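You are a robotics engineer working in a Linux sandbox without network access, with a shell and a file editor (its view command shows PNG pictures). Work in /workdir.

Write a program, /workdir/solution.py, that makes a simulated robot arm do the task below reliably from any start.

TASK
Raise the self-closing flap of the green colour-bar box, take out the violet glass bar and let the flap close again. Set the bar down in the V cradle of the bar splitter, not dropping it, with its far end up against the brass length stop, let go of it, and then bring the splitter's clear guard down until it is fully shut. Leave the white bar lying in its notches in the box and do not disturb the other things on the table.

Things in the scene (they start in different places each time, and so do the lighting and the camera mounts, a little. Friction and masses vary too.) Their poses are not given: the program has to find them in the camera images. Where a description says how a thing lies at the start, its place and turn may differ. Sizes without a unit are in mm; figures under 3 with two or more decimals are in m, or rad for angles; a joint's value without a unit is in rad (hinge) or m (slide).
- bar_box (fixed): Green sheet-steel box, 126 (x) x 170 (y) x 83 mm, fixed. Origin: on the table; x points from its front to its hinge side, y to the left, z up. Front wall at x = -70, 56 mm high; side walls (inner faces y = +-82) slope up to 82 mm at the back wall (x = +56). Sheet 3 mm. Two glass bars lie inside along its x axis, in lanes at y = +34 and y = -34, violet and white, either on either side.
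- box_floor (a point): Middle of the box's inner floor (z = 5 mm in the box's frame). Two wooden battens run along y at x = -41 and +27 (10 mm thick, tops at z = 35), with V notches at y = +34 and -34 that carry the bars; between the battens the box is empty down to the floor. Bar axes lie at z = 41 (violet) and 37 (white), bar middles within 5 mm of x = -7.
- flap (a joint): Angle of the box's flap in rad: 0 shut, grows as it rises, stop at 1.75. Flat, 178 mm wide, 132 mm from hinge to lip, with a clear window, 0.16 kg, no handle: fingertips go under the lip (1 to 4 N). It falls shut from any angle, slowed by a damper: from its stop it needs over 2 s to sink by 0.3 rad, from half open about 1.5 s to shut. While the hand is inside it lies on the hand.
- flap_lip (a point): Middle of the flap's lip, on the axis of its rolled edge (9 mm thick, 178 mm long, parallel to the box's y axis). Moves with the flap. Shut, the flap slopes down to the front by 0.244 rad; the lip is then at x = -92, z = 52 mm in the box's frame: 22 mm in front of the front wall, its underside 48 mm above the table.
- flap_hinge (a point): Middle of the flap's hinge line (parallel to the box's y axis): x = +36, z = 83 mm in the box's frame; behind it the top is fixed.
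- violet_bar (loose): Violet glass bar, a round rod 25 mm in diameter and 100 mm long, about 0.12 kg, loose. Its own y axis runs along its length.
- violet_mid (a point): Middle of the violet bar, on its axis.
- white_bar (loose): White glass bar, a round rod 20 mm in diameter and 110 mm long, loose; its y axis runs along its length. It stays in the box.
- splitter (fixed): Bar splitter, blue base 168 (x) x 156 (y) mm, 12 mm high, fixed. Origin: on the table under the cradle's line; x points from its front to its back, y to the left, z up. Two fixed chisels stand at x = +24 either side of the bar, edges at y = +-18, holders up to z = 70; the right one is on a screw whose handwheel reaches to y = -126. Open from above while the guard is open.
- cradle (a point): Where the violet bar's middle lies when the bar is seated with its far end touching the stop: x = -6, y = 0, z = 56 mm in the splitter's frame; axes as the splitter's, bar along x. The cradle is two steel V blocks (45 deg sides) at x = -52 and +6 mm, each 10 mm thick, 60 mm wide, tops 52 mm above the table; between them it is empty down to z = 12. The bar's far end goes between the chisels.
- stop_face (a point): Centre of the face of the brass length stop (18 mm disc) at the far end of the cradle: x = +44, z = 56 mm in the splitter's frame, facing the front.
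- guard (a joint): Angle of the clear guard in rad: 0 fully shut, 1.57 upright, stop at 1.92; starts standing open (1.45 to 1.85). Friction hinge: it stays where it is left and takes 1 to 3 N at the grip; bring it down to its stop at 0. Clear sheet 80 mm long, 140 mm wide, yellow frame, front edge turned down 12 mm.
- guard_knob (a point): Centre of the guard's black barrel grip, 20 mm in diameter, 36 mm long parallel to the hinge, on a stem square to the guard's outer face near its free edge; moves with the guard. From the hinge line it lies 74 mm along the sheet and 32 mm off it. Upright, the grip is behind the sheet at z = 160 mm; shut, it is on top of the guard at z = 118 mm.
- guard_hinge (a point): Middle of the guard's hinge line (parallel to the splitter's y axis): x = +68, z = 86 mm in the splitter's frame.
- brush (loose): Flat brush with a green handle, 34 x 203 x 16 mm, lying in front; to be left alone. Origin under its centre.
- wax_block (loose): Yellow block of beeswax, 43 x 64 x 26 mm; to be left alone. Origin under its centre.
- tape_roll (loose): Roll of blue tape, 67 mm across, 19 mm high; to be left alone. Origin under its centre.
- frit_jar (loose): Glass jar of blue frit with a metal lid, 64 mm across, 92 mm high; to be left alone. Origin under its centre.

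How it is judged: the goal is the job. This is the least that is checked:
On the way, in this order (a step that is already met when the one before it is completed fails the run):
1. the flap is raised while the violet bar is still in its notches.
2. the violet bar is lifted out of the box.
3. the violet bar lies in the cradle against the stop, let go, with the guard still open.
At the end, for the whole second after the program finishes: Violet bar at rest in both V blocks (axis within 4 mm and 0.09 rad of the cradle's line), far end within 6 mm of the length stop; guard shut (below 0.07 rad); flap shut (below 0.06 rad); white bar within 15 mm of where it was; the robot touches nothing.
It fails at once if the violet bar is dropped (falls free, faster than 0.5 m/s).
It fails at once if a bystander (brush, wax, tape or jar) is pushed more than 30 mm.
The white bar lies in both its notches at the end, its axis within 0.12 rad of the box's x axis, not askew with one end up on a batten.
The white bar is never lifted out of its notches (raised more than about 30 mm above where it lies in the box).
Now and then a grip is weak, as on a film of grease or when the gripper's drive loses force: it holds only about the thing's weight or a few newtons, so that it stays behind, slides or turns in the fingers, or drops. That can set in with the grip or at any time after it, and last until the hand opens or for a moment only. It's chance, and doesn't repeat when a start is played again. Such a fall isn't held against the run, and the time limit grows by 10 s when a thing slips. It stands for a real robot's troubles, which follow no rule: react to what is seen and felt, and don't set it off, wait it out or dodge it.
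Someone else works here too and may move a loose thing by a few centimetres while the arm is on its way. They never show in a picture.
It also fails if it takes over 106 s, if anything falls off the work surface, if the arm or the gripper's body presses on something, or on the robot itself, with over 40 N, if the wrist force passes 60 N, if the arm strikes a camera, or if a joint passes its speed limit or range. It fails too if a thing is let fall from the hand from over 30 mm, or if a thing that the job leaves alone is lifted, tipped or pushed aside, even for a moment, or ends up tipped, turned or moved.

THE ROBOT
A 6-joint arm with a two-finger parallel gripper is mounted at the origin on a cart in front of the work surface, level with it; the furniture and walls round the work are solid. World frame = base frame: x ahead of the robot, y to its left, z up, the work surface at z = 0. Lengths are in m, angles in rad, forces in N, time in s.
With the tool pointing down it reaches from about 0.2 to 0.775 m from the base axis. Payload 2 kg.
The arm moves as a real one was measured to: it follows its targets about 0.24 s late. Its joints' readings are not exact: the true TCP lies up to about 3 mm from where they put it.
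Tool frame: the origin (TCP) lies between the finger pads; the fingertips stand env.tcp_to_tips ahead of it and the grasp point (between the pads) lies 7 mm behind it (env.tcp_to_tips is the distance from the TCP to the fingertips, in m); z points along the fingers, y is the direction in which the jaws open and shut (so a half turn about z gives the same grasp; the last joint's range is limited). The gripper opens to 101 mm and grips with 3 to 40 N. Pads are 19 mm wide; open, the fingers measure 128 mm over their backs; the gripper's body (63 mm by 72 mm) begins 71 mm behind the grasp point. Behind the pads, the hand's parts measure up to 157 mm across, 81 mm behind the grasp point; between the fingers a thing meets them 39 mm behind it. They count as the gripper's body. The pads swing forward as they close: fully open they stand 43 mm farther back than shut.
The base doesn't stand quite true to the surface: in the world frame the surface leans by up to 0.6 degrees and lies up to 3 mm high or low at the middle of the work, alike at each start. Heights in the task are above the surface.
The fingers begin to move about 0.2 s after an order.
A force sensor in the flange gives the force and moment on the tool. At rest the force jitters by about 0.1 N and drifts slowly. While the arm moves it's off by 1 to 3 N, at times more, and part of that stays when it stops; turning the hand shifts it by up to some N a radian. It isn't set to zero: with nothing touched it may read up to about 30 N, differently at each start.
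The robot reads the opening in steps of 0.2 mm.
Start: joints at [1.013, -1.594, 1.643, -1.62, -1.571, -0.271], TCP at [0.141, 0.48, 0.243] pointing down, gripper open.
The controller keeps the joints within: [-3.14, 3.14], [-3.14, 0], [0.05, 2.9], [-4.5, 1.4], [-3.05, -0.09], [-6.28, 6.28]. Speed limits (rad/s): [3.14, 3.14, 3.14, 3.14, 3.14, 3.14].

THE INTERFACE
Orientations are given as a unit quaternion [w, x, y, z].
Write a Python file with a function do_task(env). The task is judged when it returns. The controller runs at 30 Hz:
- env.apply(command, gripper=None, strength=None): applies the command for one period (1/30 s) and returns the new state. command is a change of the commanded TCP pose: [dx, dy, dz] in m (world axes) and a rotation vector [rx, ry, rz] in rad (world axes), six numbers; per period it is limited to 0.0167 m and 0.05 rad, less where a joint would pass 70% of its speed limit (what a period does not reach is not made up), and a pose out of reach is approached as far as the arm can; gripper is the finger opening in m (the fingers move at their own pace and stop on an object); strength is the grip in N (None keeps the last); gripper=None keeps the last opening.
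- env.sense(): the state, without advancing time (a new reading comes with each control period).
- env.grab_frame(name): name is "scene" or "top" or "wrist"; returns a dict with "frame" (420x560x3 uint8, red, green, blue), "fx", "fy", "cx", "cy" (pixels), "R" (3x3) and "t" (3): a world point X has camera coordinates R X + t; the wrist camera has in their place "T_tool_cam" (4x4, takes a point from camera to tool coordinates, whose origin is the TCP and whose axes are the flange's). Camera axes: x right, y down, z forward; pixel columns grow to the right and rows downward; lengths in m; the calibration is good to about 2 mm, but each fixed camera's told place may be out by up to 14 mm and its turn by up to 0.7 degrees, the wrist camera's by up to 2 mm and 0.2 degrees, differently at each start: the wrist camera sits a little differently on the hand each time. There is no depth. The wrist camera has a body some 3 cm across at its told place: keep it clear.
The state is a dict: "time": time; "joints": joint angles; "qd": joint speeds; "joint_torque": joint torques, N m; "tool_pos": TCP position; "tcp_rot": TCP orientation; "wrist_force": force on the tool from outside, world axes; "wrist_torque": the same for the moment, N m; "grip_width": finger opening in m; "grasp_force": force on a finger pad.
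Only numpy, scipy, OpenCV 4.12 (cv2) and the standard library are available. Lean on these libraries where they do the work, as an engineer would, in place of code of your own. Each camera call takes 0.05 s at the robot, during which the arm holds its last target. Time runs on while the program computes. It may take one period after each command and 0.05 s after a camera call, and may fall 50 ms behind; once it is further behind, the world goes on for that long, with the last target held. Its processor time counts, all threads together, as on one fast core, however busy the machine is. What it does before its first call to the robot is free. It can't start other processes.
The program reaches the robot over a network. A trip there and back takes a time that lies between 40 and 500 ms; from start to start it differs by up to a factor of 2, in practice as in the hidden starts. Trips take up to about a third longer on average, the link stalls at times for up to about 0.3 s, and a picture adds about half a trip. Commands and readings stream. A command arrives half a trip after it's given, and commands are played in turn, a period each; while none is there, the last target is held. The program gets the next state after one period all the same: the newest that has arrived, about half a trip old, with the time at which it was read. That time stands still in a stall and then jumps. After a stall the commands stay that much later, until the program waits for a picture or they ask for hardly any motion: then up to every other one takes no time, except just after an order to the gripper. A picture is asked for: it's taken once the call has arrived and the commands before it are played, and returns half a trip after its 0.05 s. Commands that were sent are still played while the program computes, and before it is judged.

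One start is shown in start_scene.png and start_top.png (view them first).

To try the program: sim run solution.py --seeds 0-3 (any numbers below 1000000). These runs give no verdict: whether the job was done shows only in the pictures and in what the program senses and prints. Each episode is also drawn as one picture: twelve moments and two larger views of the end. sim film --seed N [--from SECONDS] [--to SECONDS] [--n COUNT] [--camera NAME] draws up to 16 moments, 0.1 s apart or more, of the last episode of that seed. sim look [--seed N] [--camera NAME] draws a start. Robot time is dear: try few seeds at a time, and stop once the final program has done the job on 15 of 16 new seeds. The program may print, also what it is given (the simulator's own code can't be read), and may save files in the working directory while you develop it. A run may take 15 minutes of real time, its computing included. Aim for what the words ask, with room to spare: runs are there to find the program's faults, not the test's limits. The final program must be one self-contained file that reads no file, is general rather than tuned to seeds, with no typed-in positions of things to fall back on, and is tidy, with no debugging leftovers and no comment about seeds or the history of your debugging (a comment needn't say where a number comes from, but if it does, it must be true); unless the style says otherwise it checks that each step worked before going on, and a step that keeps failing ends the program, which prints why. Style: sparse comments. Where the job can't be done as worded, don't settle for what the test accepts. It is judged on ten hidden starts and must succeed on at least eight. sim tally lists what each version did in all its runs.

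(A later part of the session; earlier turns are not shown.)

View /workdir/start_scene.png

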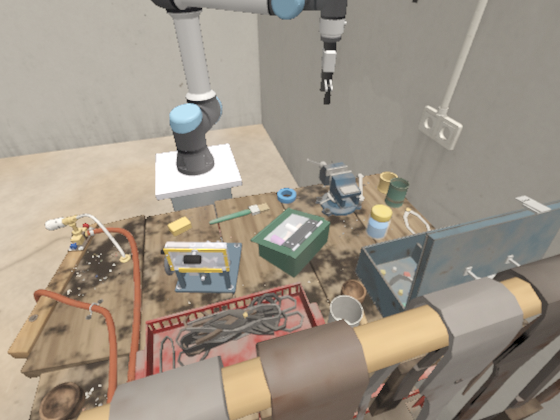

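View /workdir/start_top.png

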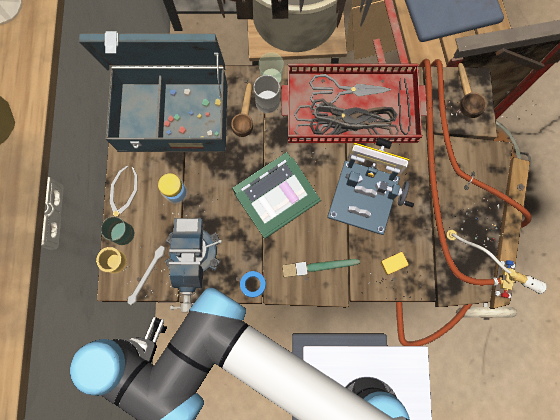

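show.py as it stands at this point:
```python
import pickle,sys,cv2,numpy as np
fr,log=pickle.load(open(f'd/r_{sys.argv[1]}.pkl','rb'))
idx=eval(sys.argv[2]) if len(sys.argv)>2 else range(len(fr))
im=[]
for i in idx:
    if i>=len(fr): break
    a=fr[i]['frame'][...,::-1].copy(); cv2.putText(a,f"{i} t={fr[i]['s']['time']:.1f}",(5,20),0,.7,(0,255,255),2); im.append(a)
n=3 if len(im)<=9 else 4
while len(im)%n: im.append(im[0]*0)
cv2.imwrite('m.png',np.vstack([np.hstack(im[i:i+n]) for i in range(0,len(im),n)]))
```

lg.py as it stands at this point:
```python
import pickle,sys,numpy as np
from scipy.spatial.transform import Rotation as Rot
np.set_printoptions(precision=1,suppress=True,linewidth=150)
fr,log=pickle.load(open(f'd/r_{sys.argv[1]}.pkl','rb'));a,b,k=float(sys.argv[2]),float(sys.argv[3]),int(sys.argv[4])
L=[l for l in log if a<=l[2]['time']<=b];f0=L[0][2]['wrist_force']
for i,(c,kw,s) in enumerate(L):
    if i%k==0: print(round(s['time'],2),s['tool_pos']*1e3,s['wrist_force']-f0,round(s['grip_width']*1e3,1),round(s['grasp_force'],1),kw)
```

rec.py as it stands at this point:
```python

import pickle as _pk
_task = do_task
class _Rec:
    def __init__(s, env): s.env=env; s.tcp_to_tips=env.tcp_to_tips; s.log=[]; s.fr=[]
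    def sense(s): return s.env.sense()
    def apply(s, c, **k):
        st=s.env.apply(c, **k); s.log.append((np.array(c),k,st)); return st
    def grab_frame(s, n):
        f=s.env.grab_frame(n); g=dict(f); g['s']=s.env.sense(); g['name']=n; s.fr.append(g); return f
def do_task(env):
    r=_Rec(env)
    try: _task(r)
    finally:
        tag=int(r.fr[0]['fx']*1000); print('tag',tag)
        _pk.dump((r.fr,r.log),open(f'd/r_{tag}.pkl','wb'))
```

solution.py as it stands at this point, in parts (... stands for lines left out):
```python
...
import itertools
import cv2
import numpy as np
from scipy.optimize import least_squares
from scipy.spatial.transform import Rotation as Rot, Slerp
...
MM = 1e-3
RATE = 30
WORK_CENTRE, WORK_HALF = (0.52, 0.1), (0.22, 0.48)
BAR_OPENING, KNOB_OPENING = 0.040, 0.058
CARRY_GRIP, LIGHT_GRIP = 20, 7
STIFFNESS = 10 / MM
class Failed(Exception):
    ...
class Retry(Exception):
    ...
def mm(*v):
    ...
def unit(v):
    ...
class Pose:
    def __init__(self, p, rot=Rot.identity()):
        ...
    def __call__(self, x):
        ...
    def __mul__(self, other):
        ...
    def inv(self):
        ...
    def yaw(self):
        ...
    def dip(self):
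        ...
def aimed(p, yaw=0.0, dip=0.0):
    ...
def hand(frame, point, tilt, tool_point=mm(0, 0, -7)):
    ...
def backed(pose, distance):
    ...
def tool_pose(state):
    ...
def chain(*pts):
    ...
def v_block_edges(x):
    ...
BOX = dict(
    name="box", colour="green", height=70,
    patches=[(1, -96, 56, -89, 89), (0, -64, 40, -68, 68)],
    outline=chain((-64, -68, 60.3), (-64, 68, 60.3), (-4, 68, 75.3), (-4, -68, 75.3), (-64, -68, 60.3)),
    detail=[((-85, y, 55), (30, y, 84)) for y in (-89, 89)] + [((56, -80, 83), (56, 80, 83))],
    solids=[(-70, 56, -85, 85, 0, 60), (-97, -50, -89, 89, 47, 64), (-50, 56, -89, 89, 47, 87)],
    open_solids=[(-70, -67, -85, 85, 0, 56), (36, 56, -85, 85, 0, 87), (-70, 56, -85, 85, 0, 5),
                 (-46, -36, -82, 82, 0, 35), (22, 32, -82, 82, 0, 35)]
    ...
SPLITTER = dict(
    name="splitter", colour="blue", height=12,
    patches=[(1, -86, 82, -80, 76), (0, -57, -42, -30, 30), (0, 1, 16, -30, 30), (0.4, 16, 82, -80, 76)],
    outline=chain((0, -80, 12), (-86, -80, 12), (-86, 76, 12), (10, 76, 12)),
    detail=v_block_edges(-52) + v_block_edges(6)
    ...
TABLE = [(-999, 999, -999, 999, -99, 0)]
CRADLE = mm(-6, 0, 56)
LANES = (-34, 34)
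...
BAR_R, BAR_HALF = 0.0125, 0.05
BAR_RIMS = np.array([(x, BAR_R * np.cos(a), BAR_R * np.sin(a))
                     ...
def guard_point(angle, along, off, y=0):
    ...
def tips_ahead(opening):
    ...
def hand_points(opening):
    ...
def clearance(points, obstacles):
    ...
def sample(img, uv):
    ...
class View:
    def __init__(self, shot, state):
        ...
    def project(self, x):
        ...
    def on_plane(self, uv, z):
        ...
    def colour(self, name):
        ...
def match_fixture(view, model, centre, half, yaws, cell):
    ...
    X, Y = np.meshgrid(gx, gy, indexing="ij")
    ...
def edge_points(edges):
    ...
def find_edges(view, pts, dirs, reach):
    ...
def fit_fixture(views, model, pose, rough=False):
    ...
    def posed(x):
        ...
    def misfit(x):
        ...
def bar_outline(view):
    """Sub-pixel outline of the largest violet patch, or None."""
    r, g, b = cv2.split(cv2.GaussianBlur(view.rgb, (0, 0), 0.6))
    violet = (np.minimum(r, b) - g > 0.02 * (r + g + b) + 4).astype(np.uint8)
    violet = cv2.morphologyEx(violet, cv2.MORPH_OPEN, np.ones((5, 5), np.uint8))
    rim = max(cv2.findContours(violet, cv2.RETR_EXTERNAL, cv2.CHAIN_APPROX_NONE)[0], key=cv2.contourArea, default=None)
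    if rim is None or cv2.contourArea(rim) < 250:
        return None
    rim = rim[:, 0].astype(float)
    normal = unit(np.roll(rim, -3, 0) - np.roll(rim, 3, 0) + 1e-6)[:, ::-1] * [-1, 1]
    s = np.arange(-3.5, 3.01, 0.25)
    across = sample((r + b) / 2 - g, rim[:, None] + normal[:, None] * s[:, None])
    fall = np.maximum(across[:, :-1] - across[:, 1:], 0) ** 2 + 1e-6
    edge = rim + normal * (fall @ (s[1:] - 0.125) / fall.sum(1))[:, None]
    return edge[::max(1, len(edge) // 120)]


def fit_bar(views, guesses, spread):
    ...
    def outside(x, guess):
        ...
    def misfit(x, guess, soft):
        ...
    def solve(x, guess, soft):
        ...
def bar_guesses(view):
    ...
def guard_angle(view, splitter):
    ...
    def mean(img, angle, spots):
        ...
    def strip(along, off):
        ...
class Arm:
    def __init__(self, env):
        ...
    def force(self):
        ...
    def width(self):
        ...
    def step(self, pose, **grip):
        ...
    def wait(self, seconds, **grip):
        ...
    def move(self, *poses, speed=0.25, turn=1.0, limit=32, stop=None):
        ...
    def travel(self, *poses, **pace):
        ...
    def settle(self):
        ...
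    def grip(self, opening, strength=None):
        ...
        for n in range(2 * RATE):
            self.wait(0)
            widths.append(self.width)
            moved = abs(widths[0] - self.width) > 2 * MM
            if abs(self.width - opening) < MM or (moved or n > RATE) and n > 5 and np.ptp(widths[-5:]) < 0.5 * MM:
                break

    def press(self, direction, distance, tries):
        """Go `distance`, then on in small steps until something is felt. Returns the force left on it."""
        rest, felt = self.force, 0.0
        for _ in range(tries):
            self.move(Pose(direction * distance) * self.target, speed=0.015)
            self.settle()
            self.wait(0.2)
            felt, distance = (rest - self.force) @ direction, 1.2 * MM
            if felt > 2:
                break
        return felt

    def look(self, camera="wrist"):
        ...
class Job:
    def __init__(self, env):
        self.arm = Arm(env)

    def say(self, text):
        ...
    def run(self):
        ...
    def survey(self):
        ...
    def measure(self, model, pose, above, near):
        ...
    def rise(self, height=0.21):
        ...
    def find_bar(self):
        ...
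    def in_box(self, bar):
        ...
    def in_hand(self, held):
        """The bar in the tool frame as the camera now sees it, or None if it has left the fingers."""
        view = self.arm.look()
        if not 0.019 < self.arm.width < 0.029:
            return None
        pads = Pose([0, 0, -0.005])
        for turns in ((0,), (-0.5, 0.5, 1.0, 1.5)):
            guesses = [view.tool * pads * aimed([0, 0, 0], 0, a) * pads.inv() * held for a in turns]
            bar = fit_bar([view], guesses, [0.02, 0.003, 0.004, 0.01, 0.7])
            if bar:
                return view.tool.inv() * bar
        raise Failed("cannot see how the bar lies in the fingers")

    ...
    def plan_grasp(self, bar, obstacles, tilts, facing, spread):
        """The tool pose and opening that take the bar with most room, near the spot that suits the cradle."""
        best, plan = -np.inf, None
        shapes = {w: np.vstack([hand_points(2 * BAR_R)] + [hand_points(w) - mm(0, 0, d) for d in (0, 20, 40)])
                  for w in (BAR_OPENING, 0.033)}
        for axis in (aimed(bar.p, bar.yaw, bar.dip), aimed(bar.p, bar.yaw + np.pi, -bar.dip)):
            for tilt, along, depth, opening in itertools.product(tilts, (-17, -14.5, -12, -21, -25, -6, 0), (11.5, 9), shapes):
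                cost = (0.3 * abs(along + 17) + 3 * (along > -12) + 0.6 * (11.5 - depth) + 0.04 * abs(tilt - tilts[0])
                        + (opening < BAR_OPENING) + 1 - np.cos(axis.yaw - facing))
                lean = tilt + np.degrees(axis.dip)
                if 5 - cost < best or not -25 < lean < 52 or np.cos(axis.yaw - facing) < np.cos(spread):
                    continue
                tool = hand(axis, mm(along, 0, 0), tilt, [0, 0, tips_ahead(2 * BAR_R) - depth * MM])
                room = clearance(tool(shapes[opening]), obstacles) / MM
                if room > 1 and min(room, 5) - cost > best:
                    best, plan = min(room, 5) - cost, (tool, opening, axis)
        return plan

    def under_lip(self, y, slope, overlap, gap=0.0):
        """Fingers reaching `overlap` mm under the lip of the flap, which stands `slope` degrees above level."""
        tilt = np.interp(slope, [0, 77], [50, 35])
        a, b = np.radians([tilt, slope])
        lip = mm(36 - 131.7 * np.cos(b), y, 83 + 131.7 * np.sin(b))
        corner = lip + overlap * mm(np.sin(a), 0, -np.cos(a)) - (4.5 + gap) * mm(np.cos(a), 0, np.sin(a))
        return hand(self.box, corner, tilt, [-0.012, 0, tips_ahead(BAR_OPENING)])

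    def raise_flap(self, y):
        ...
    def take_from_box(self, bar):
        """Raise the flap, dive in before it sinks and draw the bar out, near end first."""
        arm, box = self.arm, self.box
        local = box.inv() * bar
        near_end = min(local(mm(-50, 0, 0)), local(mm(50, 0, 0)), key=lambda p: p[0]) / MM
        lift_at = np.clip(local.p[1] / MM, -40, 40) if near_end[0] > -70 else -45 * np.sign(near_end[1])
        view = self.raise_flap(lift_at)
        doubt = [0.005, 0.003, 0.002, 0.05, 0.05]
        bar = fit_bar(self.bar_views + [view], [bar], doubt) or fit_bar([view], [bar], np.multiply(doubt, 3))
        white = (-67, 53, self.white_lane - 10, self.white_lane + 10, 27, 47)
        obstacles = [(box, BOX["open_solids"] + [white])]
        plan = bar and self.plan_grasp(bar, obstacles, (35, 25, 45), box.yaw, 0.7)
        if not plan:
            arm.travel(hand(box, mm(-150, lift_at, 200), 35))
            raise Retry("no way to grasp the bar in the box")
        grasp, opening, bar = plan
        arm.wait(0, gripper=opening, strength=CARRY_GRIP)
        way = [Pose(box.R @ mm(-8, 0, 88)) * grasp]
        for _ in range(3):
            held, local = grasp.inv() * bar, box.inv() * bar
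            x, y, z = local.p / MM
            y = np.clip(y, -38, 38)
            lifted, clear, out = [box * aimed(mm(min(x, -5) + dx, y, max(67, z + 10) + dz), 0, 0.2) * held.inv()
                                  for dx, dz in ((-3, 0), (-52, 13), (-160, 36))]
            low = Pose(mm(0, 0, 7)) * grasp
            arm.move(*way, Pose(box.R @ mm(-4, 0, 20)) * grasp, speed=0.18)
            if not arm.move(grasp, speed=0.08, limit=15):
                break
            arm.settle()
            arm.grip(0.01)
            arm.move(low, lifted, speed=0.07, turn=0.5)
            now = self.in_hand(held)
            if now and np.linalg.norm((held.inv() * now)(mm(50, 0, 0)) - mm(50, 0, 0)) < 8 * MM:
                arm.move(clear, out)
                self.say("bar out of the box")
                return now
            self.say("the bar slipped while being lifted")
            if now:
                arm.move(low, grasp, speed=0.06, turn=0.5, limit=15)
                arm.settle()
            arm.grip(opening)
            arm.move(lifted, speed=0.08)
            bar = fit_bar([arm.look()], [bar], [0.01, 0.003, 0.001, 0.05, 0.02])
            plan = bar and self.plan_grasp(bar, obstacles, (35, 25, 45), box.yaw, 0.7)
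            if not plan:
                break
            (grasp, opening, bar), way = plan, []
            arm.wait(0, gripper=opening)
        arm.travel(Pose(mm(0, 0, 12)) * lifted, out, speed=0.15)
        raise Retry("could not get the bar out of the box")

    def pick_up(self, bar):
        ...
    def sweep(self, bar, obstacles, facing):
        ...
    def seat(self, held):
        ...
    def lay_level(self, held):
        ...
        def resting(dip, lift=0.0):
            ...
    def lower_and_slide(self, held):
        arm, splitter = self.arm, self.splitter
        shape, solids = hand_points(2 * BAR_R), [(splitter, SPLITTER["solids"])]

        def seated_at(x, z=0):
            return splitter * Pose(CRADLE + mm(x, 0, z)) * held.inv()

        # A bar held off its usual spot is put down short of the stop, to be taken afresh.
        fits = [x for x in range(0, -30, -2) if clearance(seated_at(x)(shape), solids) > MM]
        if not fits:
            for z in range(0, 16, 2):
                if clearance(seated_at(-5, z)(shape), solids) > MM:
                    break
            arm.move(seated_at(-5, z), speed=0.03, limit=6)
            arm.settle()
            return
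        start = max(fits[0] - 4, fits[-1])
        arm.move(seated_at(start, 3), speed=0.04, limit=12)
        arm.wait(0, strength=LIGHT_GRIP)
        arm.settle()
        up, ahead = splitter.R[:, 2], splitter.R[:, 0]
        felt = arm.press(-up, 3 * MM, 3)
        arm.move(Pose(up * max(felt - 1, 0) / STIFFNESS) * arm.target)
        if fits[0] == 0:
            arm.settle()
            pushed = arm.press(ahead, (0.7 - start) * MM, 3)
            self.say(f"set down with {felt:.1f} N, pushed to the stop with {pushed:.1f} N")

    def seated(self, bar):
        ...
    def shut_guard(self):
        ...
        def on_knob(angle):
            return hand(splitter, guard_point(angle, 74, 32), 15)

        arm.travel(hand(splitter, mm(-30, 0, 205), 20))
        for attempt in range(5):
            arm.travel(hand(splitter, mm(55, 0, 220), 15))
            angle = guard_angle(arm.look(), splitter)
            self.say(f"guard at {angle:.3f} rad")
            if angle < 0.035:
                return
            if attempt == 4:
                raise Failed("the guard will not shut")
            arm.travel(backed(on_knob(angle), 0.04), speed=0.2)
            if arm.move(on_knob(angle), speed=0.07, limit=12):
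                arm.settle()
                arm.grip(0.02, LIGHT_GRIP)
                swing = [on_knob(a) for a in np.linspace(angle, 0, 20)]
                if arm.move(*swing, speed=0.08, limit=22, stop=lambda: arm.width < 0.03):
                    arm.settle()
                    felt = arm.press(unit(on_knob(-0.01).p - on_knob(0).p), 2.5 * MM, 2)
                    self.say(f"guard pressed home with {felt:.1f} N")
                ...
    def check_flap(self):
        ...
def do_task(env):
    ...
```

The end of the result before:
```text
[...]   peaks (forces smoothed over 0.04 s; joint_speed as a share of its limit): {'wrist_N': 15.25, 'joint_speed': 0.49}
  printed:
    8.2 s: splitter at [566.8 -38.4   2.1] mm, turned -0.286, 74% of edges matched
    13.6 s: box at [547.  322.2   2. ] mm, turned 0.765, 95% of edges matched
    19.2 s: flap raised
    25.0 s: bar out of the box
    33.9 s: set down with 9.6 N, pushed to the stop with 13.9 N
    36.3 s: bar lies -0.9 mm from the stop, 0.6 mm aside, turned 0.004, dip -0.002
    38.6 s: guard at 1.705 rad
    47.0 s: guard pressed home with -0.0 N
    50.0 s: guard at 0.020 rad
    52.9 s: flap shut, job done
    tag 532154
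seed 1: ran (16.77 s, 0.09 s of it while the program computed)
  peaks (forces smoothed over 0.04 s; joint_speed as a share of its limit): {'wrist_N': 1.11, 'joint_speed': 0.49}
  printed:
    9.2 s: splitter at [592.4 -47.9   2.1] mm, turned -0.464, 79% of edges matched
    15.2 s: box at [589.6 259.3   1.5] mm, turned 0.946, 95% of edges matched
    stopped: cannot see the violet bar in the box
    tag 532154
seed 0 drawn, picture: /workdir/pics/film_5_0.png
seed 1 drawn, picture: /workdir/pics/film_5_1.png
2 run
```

```bash
cd /workdir; sed -i "s/tag=int(r.fr\[0\]\['fx'\]\*1000)/tag=int(abs(r.fr[0]['t'][0])*1e6)%10000/" rec.py; cp d/r_532154.pkl d/r_s1a.pkl; python3 show.py s1a; cat > t5.py <<'E'
from solution import *
import pickle
fr,log=pickle.load(open('d/r_s1a.pkl','rb'));V=[View(f,f['s']) for f in fr]
for v in V[3:5]:
    o=bar_outline(v);print(None if o is None else (o.min(0),o.max(0)))
    print(v.rgb[150:200:10,190:360:10].astype(int).transpose(2,0,1))
E
python3 t5.py
```

View /workdir/m.png

View /workdir/pics/film_5_0.png

```text
(array([223.55030315, 104.49275816]), array([259.27403544, 180.37177286]))
[[[ 80 211 214 214 193 217 206 216 215 216 215 219 220 233 239 220 218]
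  [ 83 213 214 213 187 213 213 217 216 217 216 222 220 234 242 219 221]
  [ 79 210 214 215 200 214 211 213 217 219 219 220 220 234 240 222 221]
  [ 80 211 212 214 212 203 197 143 103  69  73  73  83  94  98  93  92]
  [ 77  74  94  95  91  87  94  92  90  92  90  94  91  90  91  93 159]]

 [[112 222 224 224 174 187 180 225 225 227 225 227 229 238 243 227 228]
  [112 222 224 225 175 186 187 227 227 226 226 229 228 237 245 228 229]
  [110 224 224 225 203 185 184 225 226 228 226 227 226 239 245 230 229]
  [108 223 223 225 225 202 207 164 128 102  99  88  90 100 101  98  99]
  [109 105 101 100  97  94 100  94  94  98  96  99  98  95  98  98 167]]

 [[ 95 221 224 224 205 226 219 226 225 227 225 227 228 239 244 229 228]
  [ 96 222 223 224 200 223 222 224 227 226 226 229 230 238 245 228 229]
  [ 94 222 224 225 215 224 223 224 226 228 228 228 228 239 245 230 229]
  [ 95 223 224 224 224 216 211 157 117  86  87  85  95 106 107 103 103]
  [ 89  90 104 104 104  97 104 102 100 104 100 104 102 100 103 103 172]]]
(array([208.14143569, 169.17705537]), array([249.9992322 , 239.36619189]))
[[[ 78  72  81  78  79  80  78  78  80  78  82  85  85  86  84  83  83]
  [ 77  74  76  80  84  80  83  78  83  78  80  82  80  82  82  80  83]
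  [208 208 198 208 210 202 215 215 220 216 219 221 222 238 245 228 224]
  [213 215 193 213 215 206 216 215 220 219 217 219 211 236 241 218 219]
  [225 225 226 214 219 213 228 227 227 227 228 229 214 239 242 229 228]]

 [[110 104 109 109 110 113 111 110 114 112 117 117 116 118 117 116 114]
  [109 105 106 112 114 111 114 110 113 108 113 113 114 116 114 115 118]
  [222 222 182 189 194 191 227 227 228 228 229 231 231 242 247 233 231]
  [223 225 180 186 187 183 226 226 228 226 224 228 221 241 245 227 227]
  [223 224 225 183 186 185 227 226 225 225 226 229 218 242 244 228 228]]

 [[ 92  91  96  94  94  97  95  96  97  95  99  99  99 101 100  97  98]
  [ 92  90  90  97  98  95  98  93  98  95  93  99  98 100  99  98 101]
  [220 221 209 220 225 215 227 227 229 228 229 231 229 244 249 234 231]
  [222 224 204 223 224 219 226 225 227 227 225 228 221 241 245 226 228]
  [222 222 223 220 224 220 225 224 222 224 224 227 219 242 243 227 226]]]
```

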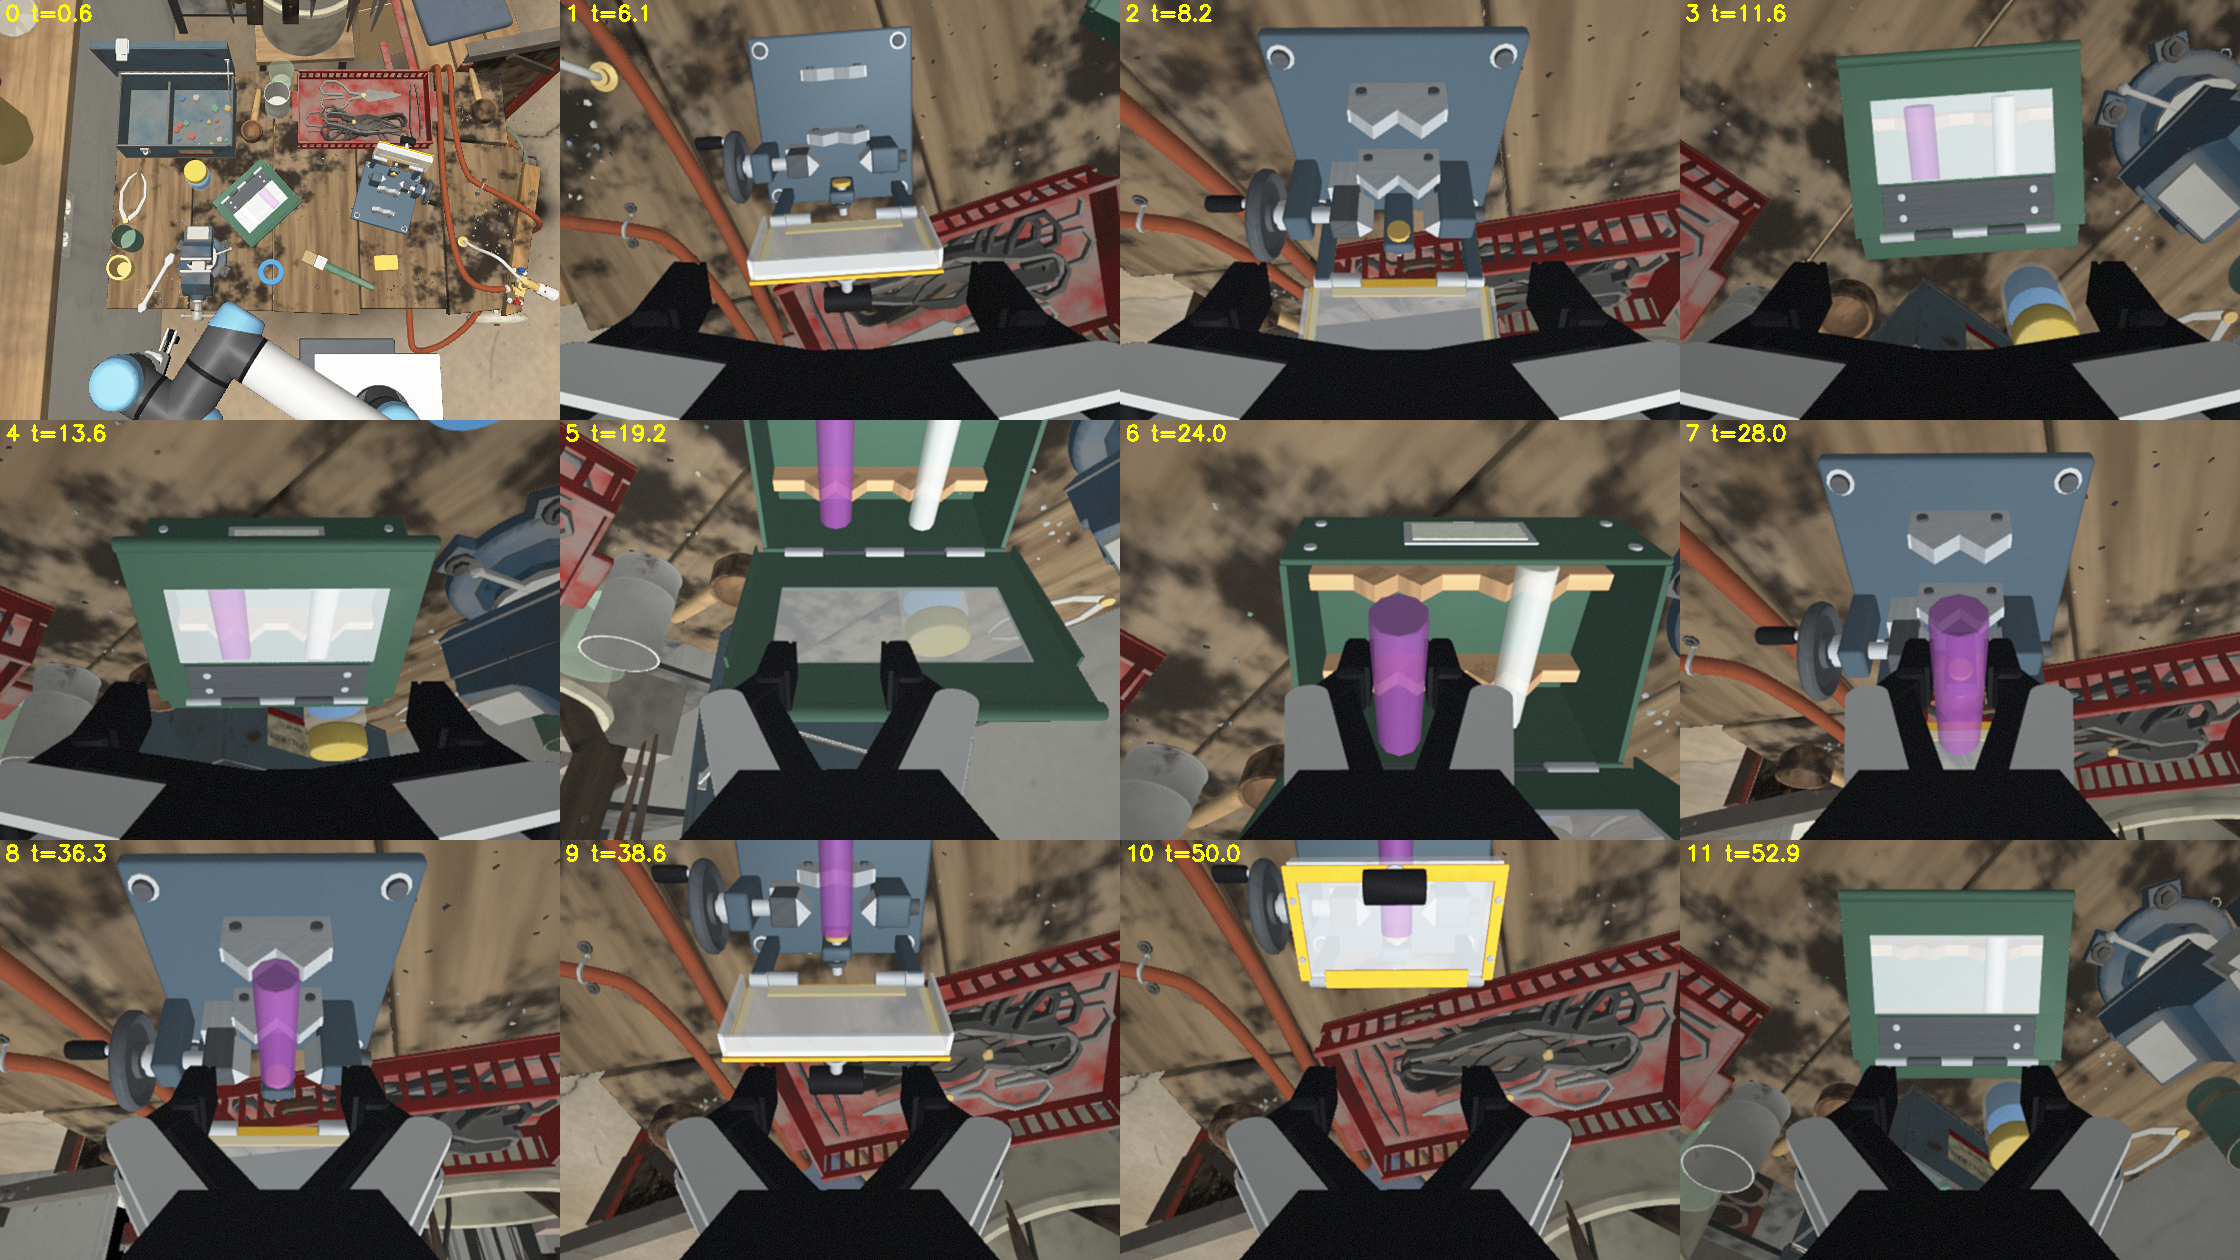

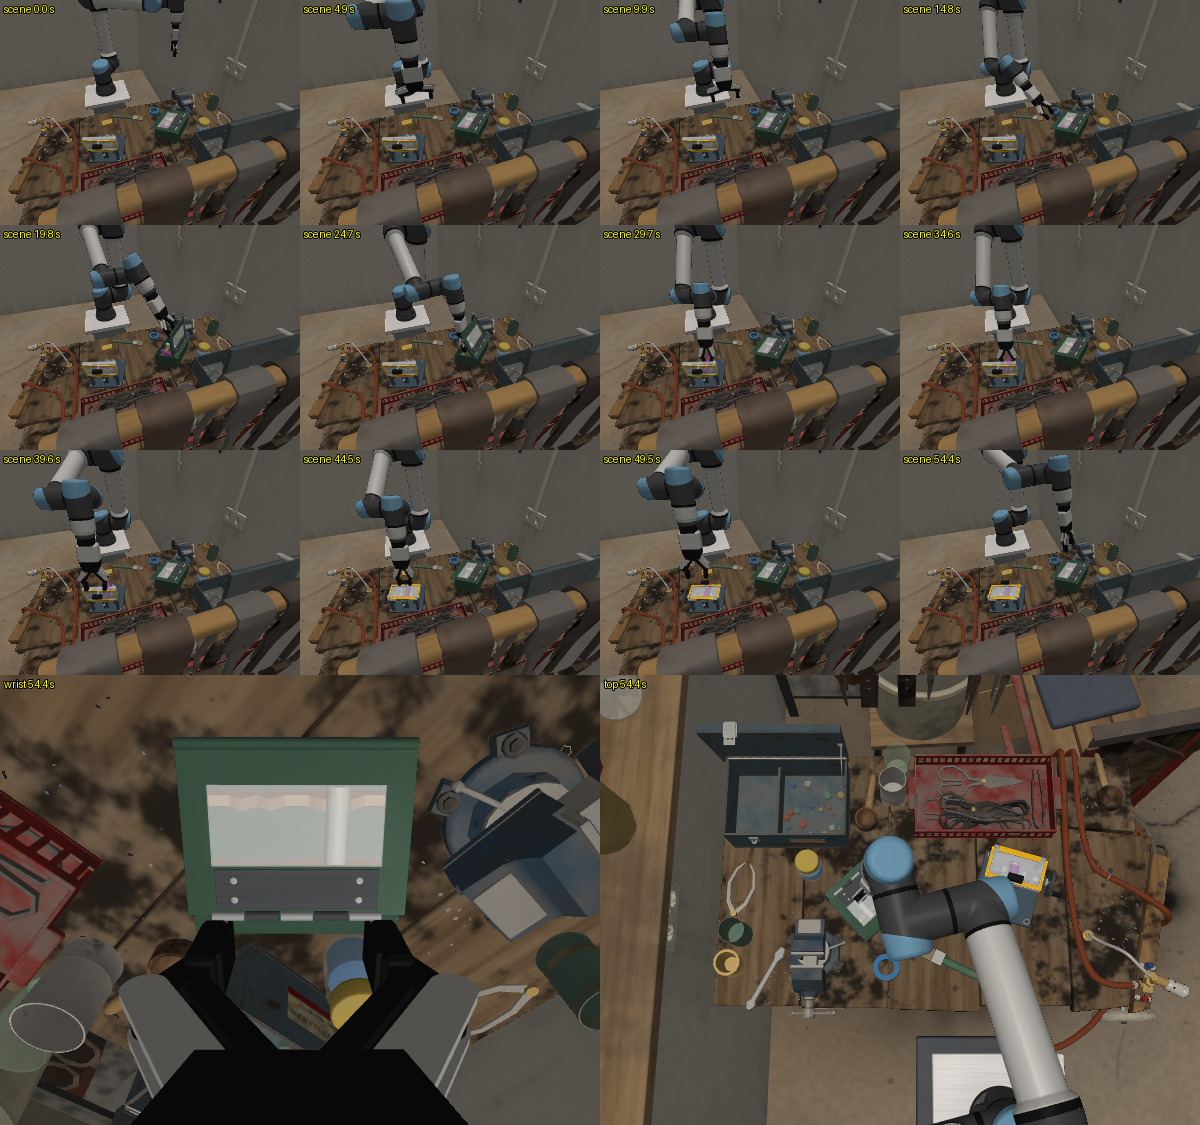

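```bash
cd /workdir; python3 lg.py s1a 15.5 21.5 5; echo; python3 lg.py s1a 29.5 35 6; echo; python3 lg.py s1a 40 49 5; sim film --seed 1 --from 12.5 --to 16 --n 4 --camera wrist
```

View /workdir/pics/film_5_1.png

```text
15.51 [491.2 221.5  41.6] [0. 0. 0.] 40.0 0.0 {}
15.68 [498.  227.9  33.6] [ 1.   0.3 -0.5] 40.0 0.0 {}
15.84 [502.7 232.5  27.9] [ 0.3  0.8 -0.4] 40.0 0.0 {}
16.02 [504.8 234.6  25.4] [-0.1  0.5 -0.1] 40.0 0.0 {}
16.18 [505.3 235.2  24.7] [-0.   0.5 -0.1] 40.0 0.0 {}
16.35 [505.3 235.1  25.7] [ 0.1  0.2 -0.3] 40.0 0.0 {}
16.51 [504.4 234.4  30.6] [ 0.6  1.  -0.4] 40.0 0.0 {}
16.68 [503.  233.1  38.1] [-0.1  0.9 -1.5] 40.0 0.6 {}
16.83 [501.6 231.8  45.3] [ 0.4  0.7 -1.8] 40.0 0.5 {}
17.01 [500.6 230.9  51.2] [ 0.5 -0.2 -1.4] 40.0 0.5 {}
17.18 [500.  230.4  56.2] [-0.3  0.5 -2.5] 40.0 0.6 {}
17.34 [500.1 230.4  68.2] [-6.3 -4.8 -3.6] 40.0 3.3 {}
17.51 [502.9 232.4  87.6] [-4.6 -3.2 -3.1] 40.0 2.5 {}
17.66 [507.3 236.5 106.6] [-4.3 -1.7 -0.9] 40.0 1.9 {}
17.85 [515.5 244.7 130.2] [-1.9 -1.8 -1.2] 40.0 1.5 {}
18.01 [524.5 253.7 148.2] [-2.7 -1.8 -1. ] 40.0 1.2 {}
18.18 [536.  265.1 164.6] [-1.9 -3.1 -1.2] 40.0 1.0 {}
18.34 [549.4 278.2 177.9] [-1.5 -2.2  1. ] 40.0 0.9 {}
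18.52 [561.5 290.6 186.6] [-1.2 -1.1 -0.8] 40.0 0.7 {}
18.68 [566.4 295.9 189.9] [-0.4 -0.4 -0. ] 40.0 0.3 {}
18.84 [568.  297.7 190.9] [-1.  -0.2 -0.2] 40.0 0.2 {}
19.42 [568.6 298.3 191.3] [-0.5 -0.7  0.4] 40.0 0.1 {}
19.58 [568.6 298.4 191.3] [-0.5 -0.6  0.1] 40.0 0.1 {}
19.74 [568.5 298.2 190.8] [-0.9 -0.5  0.8] 40.0 0.0 {}
19.91 [566.4 295.9 182.7] [-0.7 -0.7  1.3] 40.0 0.0 {}
20.08 [561.  290.1 161.7] [-0.5 -0.4 -0.2] 40.0 0.0 {}
20.23 [555.6 284.3 139.1] [-1.8 -0.7  0.9] 40.0 0.0 {}
20.41 [553.2 281.3 110.8] [-0.8  0.3  1.5] 40.0 0.0 {}
20.57 [553.4 281.1  83. ] [-0.5 -0.6  1.1] 40.0 0.0 {}
20.74 [553.7 281.3  64.3] [-1.7 -0.6  0.1] 40.0 0.0 {}
20.91 [554.  281.6  56.9] [-1.  -0.7  0.9] 40.0 0.0 {}
21.07 [554.9 282.3  49.8] [-0.5 -0.9  1.7] 40.0 0.0 {}
21.25 [556.1 283.4  40.6] [-0.1 -0.5  1.5] 40.0 0.0 {}
21.41 [556.6 283.9  36.8] [-1.   0.3  1.8] 40.0 0.0 {}

29.52 [542.8 -32.9  65.5] [0. 0. 0.] 24.0 18.0 {}
29.72 [543.5 -33.2  59.3] [ 0.5 -0.8 -0.2] 24.0 18.0 {}
29.93 [544.1 -33.4  54.6] [ 0.5 -0.5  0.4] 24.4 8.7 {}
30.12 [544.3 -33.4  53.4] [ 0.4 -0.7  0.7] 24.4 8.7 {}
30.15 [544.3 -33.4  53.3] [ 0.3 -1.1  0.7] 24.4 8.7 {}
30.52 [544.3 -33.4  53.1] [ 0.5 -0.9  0.6] 24.4 8.7 {}
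30.73 [544.3 -33.4  52.4] [ 0.3 -0.8  0.8] 24.4 8.7 {}
30.93 [544.6 -33.3  51.4] [-0.8  1.7  6.4] 24.4 9.2 {}
31.12 [544.9 -33.2  51. ] [-1.8  3.2  9.3] 24.4 9.5 {}
31.32 [544.9 -33.1  50.9] [-1.8  3.5  9.5] 24.4 9.5 {}
31.52 [545.  -33.1  50.9] [-2.   3.5  9.8] 24.4 9.6 {}
31.72 [545.  -33.1  50.9] [-1.9  3.7  9.9] 24.4 9.6 {}
31.93 [544.9 -33.1  50.9] [-1.8  3.6  9.4] 24.4 9.5 {}
32.12 [544.9 -33.1  51.1] [2.5 2.5 4.3] 24.4 8.9 {}
32.33 [544.7 -33.1  51.2] [3.  1.8 2.3] 24.4 8.7 {}
32.53 [544.7 -33.1  51.2] [3.  1.7 1.9] 24.4 8.7 {}
32.73 [544.8 -33.2  51.2] [0.4 2.4 4.1] 24.4 9.0 {}
32.93 [546.  -33.4  51.1] [-1.6  3.1  4.4] 24.4 9.1 {}
33.13 [547.9 -34.   51.1] [-2.1  4.2  4.8] 24.4 9.2 {}
33.33 [548.4 -34.1  50.9] [-9.3  5.4  8.2] 24.4 9.3 {}
33.52 [548.6 -34.1  50.8] [-10.1   5.9   8.8] 24.4 9.4 {}
33.72 [548.6 -34.1  50.8] [-10.8   6.1   9.5] 24.4 9.5 {}
33.92 [548.6 -34.1  50.8] [-10.2   6.    8.9] 24.4 9.4 {'gripper': 0.04, 'strength': None}
34.12 [548.6 -34.1  50.8] [-10.1   5.9   8.8] 24.4 9.4 {}
34.33 [548.8 -34.4  51. ] [ 0.4 -0.5  1.3] 27.5 0.0 {}
34.52 [549.  -34.8  51.1] [ 0.6 -0.9  1.8] 40.0 0.0 {}
34.73 [549.  -34.8  51.1] [ 0.6 -0.8  1.5] 40.0 0.0 {}
34.92 [548.7 -34.7  52.1] [ 0.8 -0.7  1.1] 40.0 0.0 {}

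40.01 [667.1 -66.5 175.1] [0. 0. 0.] 58.0 0.0 {}
40.17 [669.8 -67.4 164.9] [0.4 0.5 0.6] 58.0 0.0 {}
40.34 [671.9 -68.1 156.3] [ 0.2 -0.1  0. ] 58.0 0.0 {}
40.52 [672.9 -68.4 152.2] [ 0.2 -0.   0.4] 58.0 0.0 {}
40.67 [673.3 -68.5 151.2] [0.  0.1 0.1] 58.0 0.0 {}
40.85 [673.3 -68.5 150.9] [-0.1  0.5  0.3] 58.0 0.0 {}
41.0 [673.4 -68.5 150.8] [-0.2  0.4  0.2] 58.0 0.0 {}
41.17 [673.4 -68.6 150.8] [-1.4 -9.   4.7] 38.3 4.6 {}
41.35 [673.3 -69.9 151.2] [-2.  -7.9  2.3] 35.7 8.5 {}
41.52 [673.3 -69.9 151.2] [-1.9 -7.6  2.5] 35.7 8.5 {}
41.67 [673.3 -69.9 151.2] [-1.4 -8.   2. ] 35.7 8.5 {}
41.83 [672.4 -69.6 151.7] [ 0.3 -8.7  0.6] 35.7 8.4 {}
42.01 [665.7 -67.6 154.8] [ 1.  -9.  -0.8] 35.7 8.3 {}
42.17 [655.5 -64.6 158.6] [ 1.  -9.6 -0.7] 35.7 8.4 {}
42.34 [643.7 -61.1 161.1] [ 0.5 -9.8 -0.2] 35.7 8.5 {}
42.51 [631.3 -57.5 161.8] [ -0.3 -10.1   0.1] 35.7 8.6 {}
42.67 [618.9 -53.9 160.4] [ 0.3 -9.9  1.8] 35.7 8.8 {}
42.84 [606.9 -50.4 156.9] [-0.3 -9.5  3. ] 35.7 9.0 {}
43.01 [595.6 -47.1 151.3] [-2.3 -9.1  4.1] 35.7 9.3 {}
43.17 [585.7 -44.2 144.3] [-2.8 -8.2  4.4] 35.7 9.5 {}
43.34 [576.2 -41.4 134.6] [-4.8 -8.8  4.7] 35.7 9.7 {}
43.5 [569.1 -39.4 124.9] [-4.1 -8.2  3.7] 35.7 9.8 {}
43.67 [564.5 -38.1 117.2] [-1.5 -9.2  1.9] 35.7 9.5 {}
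43.85 [563.1 -37.6 114.5] [-0.4 -9.2  0.6] 35.7 9.4 {}
44.01 [562.7 -37.5 113.9] [ 0.1 -9.6  0.7] 35.7 9.4 {}
44.17 [562.6 -37.5 113.7] [ 0.5 -9.2  0.7] 35.7 9.4 {}
44.34 [562.6 -37.5 113.6] [ 0.1 -9.4  0.5] 35.7 9.4 {}
44.52 [562.6 -37.5 113.6] [ 0.3 -9.4  0.5] 35.7 9.4 {}
44.67 [562.5 -37.5 113.3] [-0.4 -9.4  1. ] 35.7 9.4 {}
44.83 [562.  -37.3 112.3] [-1.7 -9.   1.4] 35.7 9.5 {}
45.01 [561.7 -37.2 111.6] [-1.9 -9.1  1.8] 35.7 9.5 {}
45.18 [561.6 -37.2 111.3] [-2.1 -9.   1.8] 35.7 9.5 {}
45.34 [561.5 -37.2 111.3] [-2.2 -8.9  1.7] 35.7 9.5 {}
45.5 [561.5 -37.2 111.2] [-2.3 -9.   1.6] 35.7 9.5 {}
45.67 [561.5 -37.2 111.2] [-2.3 -9.   1.9] 35.7 9.5 {}
45.84 [561.5 -37.2 111.2] [-2.3 -9.1  1.8] 35.7 9.5 {}
46.01 [561.5 -37.2 111.2] [-2.2 -8.8  1.8] 35.7 9.6 {}
46.17 [561.4 -37.2 110.9] [-2.4 -9.   2. ] 35.7 9.6 {}
46.34 [561.2 -37.1 110.5] [-2.8 -8.7  1.5] 35.7 9.6 {}
46.51 [561.1 -37.1 110.2] [-2.6 -8.8  1.7] 35.7 9.6 {}
46.67 [561.1 -37.1 110.1] [-2.7 -8.7  1.8] 35.7 9.6 {}
46.84 [561.1 -37.1 110.1] [-2.7 -8.7  2. ] 35.7 9.6 {}
47.02 [561.1 -37.  110.1] [-2.7 -8.8  1.9] 35.7 9.6 {}
47.17 [561.1 -37.1 110.1] [-2.6 -8.8  2.2] 35.7 9.6 {}
47.34 [561.1 -37.  110.1] [-2.7 -8.9  1.9] 35.7 9.6 {}
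47.5 [561.1 -36.2 109.9] [ 0.1 -0.1 -0.1] 41.8 0.0 {}
47.67 [561.2 -35.9 109.9] [ 0.3 -0.4 -0. ] 58.0 0.0 {}
47.85 [561.1 -35.8 109.9] [ 0.2 -0.4  0.1] 58.0 0.0 {}
48.0 [561.1 -35.8 110. ] [ 0.1 -0.4 -0.1] 58.0 0.0 {}
48.16 [560.1 -35.5 113.5] [ 0.4 -0.5 -1. ] 58.0 0.0 {}
48.34 [556.1 -34.2 129.7] [ 1.1  0.2 -1. ] 58.0 0.0 {}
48.51 [551.3 -32.6 149.6] [-0.5 -0.6  0.9] 58.0 0.0 {}
48.67 [548.  -31.5 162.1] [ 0.5 -0.6  0. ] 58.0 0.0 {}
48.84 [550.8 -32.3 168.8] [-1.3 -0.  -0.6] 58.0 0.0 {}
picture: /workdir/pics/part_0_1.png
```

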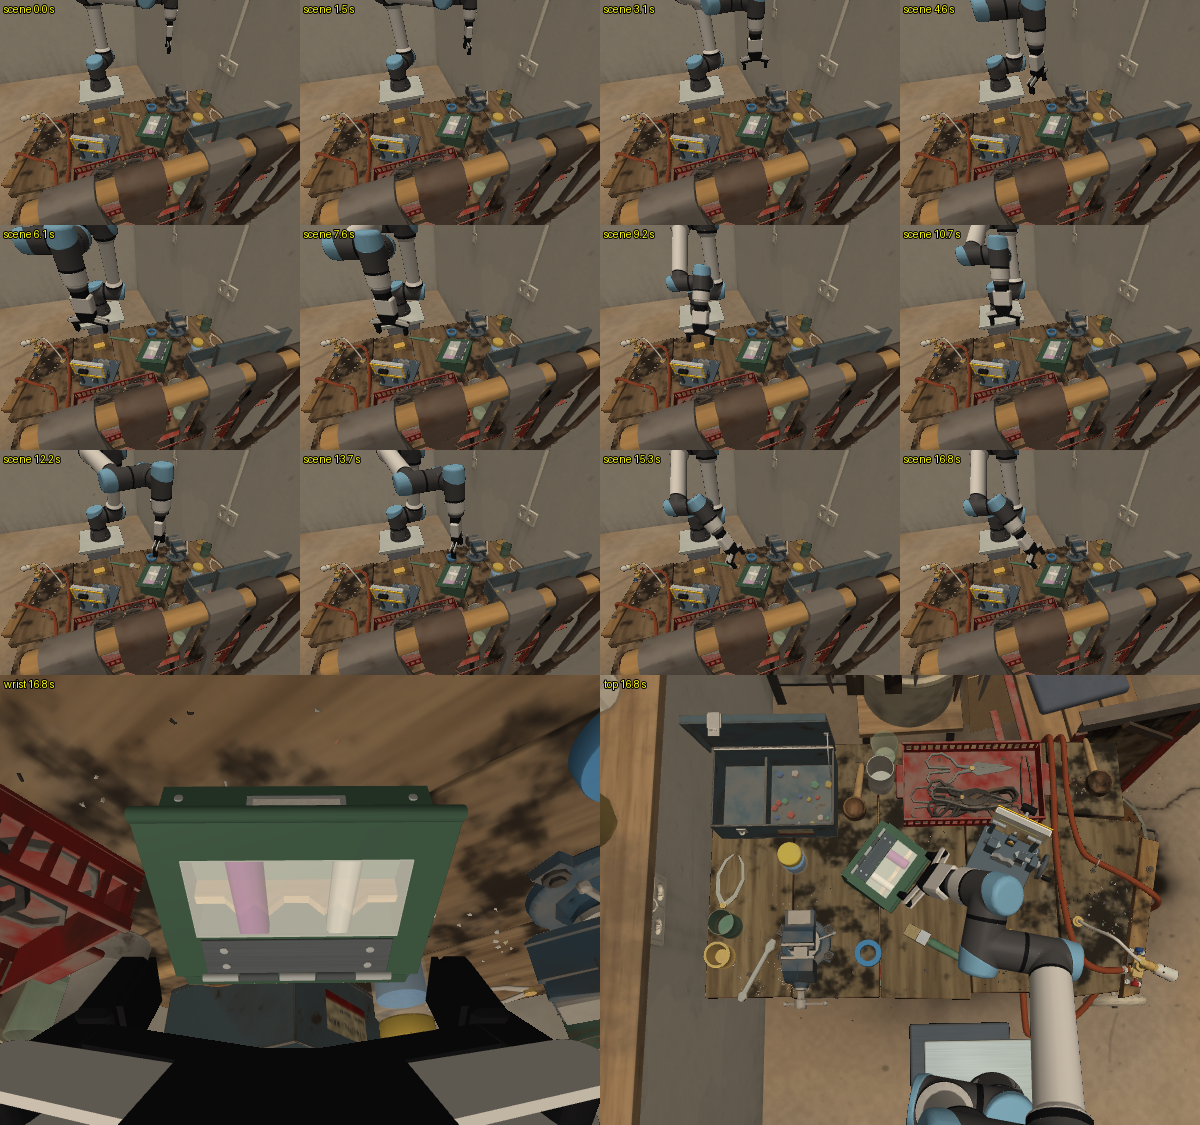

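```bash
cd /workdir; cat > ed.py <<'E'
s=open('solution.py').read()
def rep(a,b,n=1):
    global s
    assert s.count(a)==n,(a,s.count(a)); s=s.replace(a,b)
def save(): open('solution.py','w').write(s)
E
python3 - <<'E'
exec(open('ed.py').read())
rep("violet = (np.minimum(r, b) - g > 0.02 * (r + g + b) + 4).astype(np.uint8)",
"least, most = np.minimum(r, b) - g, np.maximum(r, b) - g\n    violet = ((least > 0.012 * (r + g + b) + 5) & (least > 0.4 * most)).astype(np.uint8)")
rep("[0, 77], [50, 35]","[0, 77], [45, 35]")
rep('''        lift_at = np.clip(local.p[1] / MM, -40, 40) if near_end[0] > -70 else -45 * np.sign(near_end[1])
''','''        spots = [np.clip(local.p[1] / MM, -40, 40), 0, 40] if near_end[0] > -70 else [-45 * np.sign(near_end[1])]
        shape, beside = hand_points(BAR_OPENING), [(self.splitter, SPLITTER["solids"])]
        lift_at = max(spots, key=lambda y: min(clearance(self.under_lip(y, -14, 24, 4.5)(shape), beside), 0.015))
''')
rep('''        self.arm = Arm(env)
''','''        self.arm = Arm(env)
        self.pads_y = 0.0  # where the camera sees the middle of the jaws, along the tool's y
''')
rep('''                return view.tool.inv() * bar
''','''                held = view.tool.inv() * bar
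                self.pads_y = held(mm(-15, 0, 0))[1]
                return held
''')
rep("tilt, [0, 0, tips_ahead(2 * BAR_R) - depth * MM])","tilt, [0, self.pads_y, tips_ahead(2 * BAR_R) - depth * MM])")
rep("guard_point(angle, 74, 32), 15)","guard_point(angle, 74, 32), 15, [0, self.pads_y, -0.007])")
rep('''                swing = [on_knob(a) for a in np.linspace(angle, 0, 20)]
                if arm.move(*swing, speed=0.08, limit=22, stop=lambda: arm.width < 0.03):
                    arm.settle()
                    felt = arm.press(unit(on_knob(-0.01).p - on_knob(0).p), 2.5 * MM, 2)
''','''                rest, swing = arm.force, [on_knob(a) for a in np.linspace(angle, 0.02, 20)]
                if arm.move(*swing, speed=0.08, limit=22, stop=lambda: arm.width < 0.03):
                    felt = arm.press(unit(on_knob(-0.01).p - on_knob(0).p), 5 * MM, rest=rest, force=5, step=2 * MM)
''')
rep('''    def press(self, direction, distance, tries):
        """Go `distance`, then on in small steps until something is felt. Returns the force left on it."""
        rest, felt = self.force, 0.0
        for _ in range(tries):
''','''    def press(self, direction, distance, rest, force=2.0, step=1.2 * MM):
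        """Go `distance`, then up to two steps more until `force` above `rest` is felt. Returns what is felt."""
        for length in (distance, step, step):
''')
rep("Pose(direction * distance) * self.target","Pose(direction * length) * self.target")
rep('''            felt, distance = (rest - self.force) @ direction, 1.2 * MM
            if felt > 2:''','''            felt = (rest - self.force) @ direction
            if felt > force:''')
rep("arm.press(-up, 3 * MM, 3)","arm.press(-up, 2.5 * MM, arm.force)")
rep("arm.press(ahead, (0.7 - start) * MM, 3)","arm.press(ahead, (0.5 - start) * MM, arm.force, force=3.5)")
save()
E
cat solution.py rec.py > dev.py; sim run dev.py --seeds 1-3
```

```text
seed 1: ran (32.42 s, 0.28 s of it while the program computed)
  peaks (forces smoothed over 0.04 s; joint_speed as a share of its limit): {'wrist_N': 17.61, 'joint_speed': 0.49}
  printed:
    9.2 s: splitter at [592.4 -47.9   2.1] mm, turned -0.464, 79% of edges matched
    15.2 s: box at [589.6 259.3   1.5] mm, turned 0.946, 95% of edges matched
    21.1 s: flap raised
    27.4 s: bar out of the box
    stopped: cannot see how the bar lies in the fingers
    tag 9466
seed 2: ran (57.13 s, 0.15 s of it while the program computed)
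  peaks (forces smoothed over 0.04 s; joint_speed as a share of its limit): {'wrist_N': 14.67, 'joint_speed': 0.5}
  printed:
    8.7 s: splitter at [528.6   1.2   1.5] mm, turned -0.258, 69% of edges matched
    14.5 s: box at [593.3 321.5   2. ] mm, turned 0.687, 90% of edges matched
    20.6 s: flap raised
    26.9 s: bar out of the box
    37.2 s: set down with 6.7 N, pushed to the stop with 10.7 N
    40.0 s: bar lies -1.4 mm from the stop, 0.4 mm aside, turned 0.003, dip -0.005
    42.6 s: guard at 1.815 rad
    49.5 s: guard pressed home with 12.0 N
    52.8 s: guard at 0.015 rad
    55.7 s: flap shut, job done
    tag 967
seed 3: ran (42.96 s, 0.18 s of it while the program computed)
  peaks (forces smoothed over 0.04 s; joint_speed as a share of its limit): {'wrist_N': 18.62, 'joint_speed': 0.47}
  printed:
    9.0 s: splitter at [547.9  21.4  -3.7] mm, turned -0.421, 64% of edges matched
    14.7 s: box at [528.4 301.2   1.4] mm, turned 0.864, 95% of edges matched
    20.5 s: flap raised
    26.6 s: bar out of the box
    36.3 s: set down with 4.4 N, pushed to the stop with 10.8 N
    38.9 s: bar lies -5.4 mm from the stop, 1.8 mm aside, turned -0.006, dip -0.049
    stopped: cannot see the guard
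    tag 4972
seed 1 drawn, picture: /workdir/pics/film_8_1.png
seed 2 drawn, picture: /workdir/pics/film_8_2.png
seed 3 drawn, picture: /workdir/pics/film_8_3.png
3 run
```

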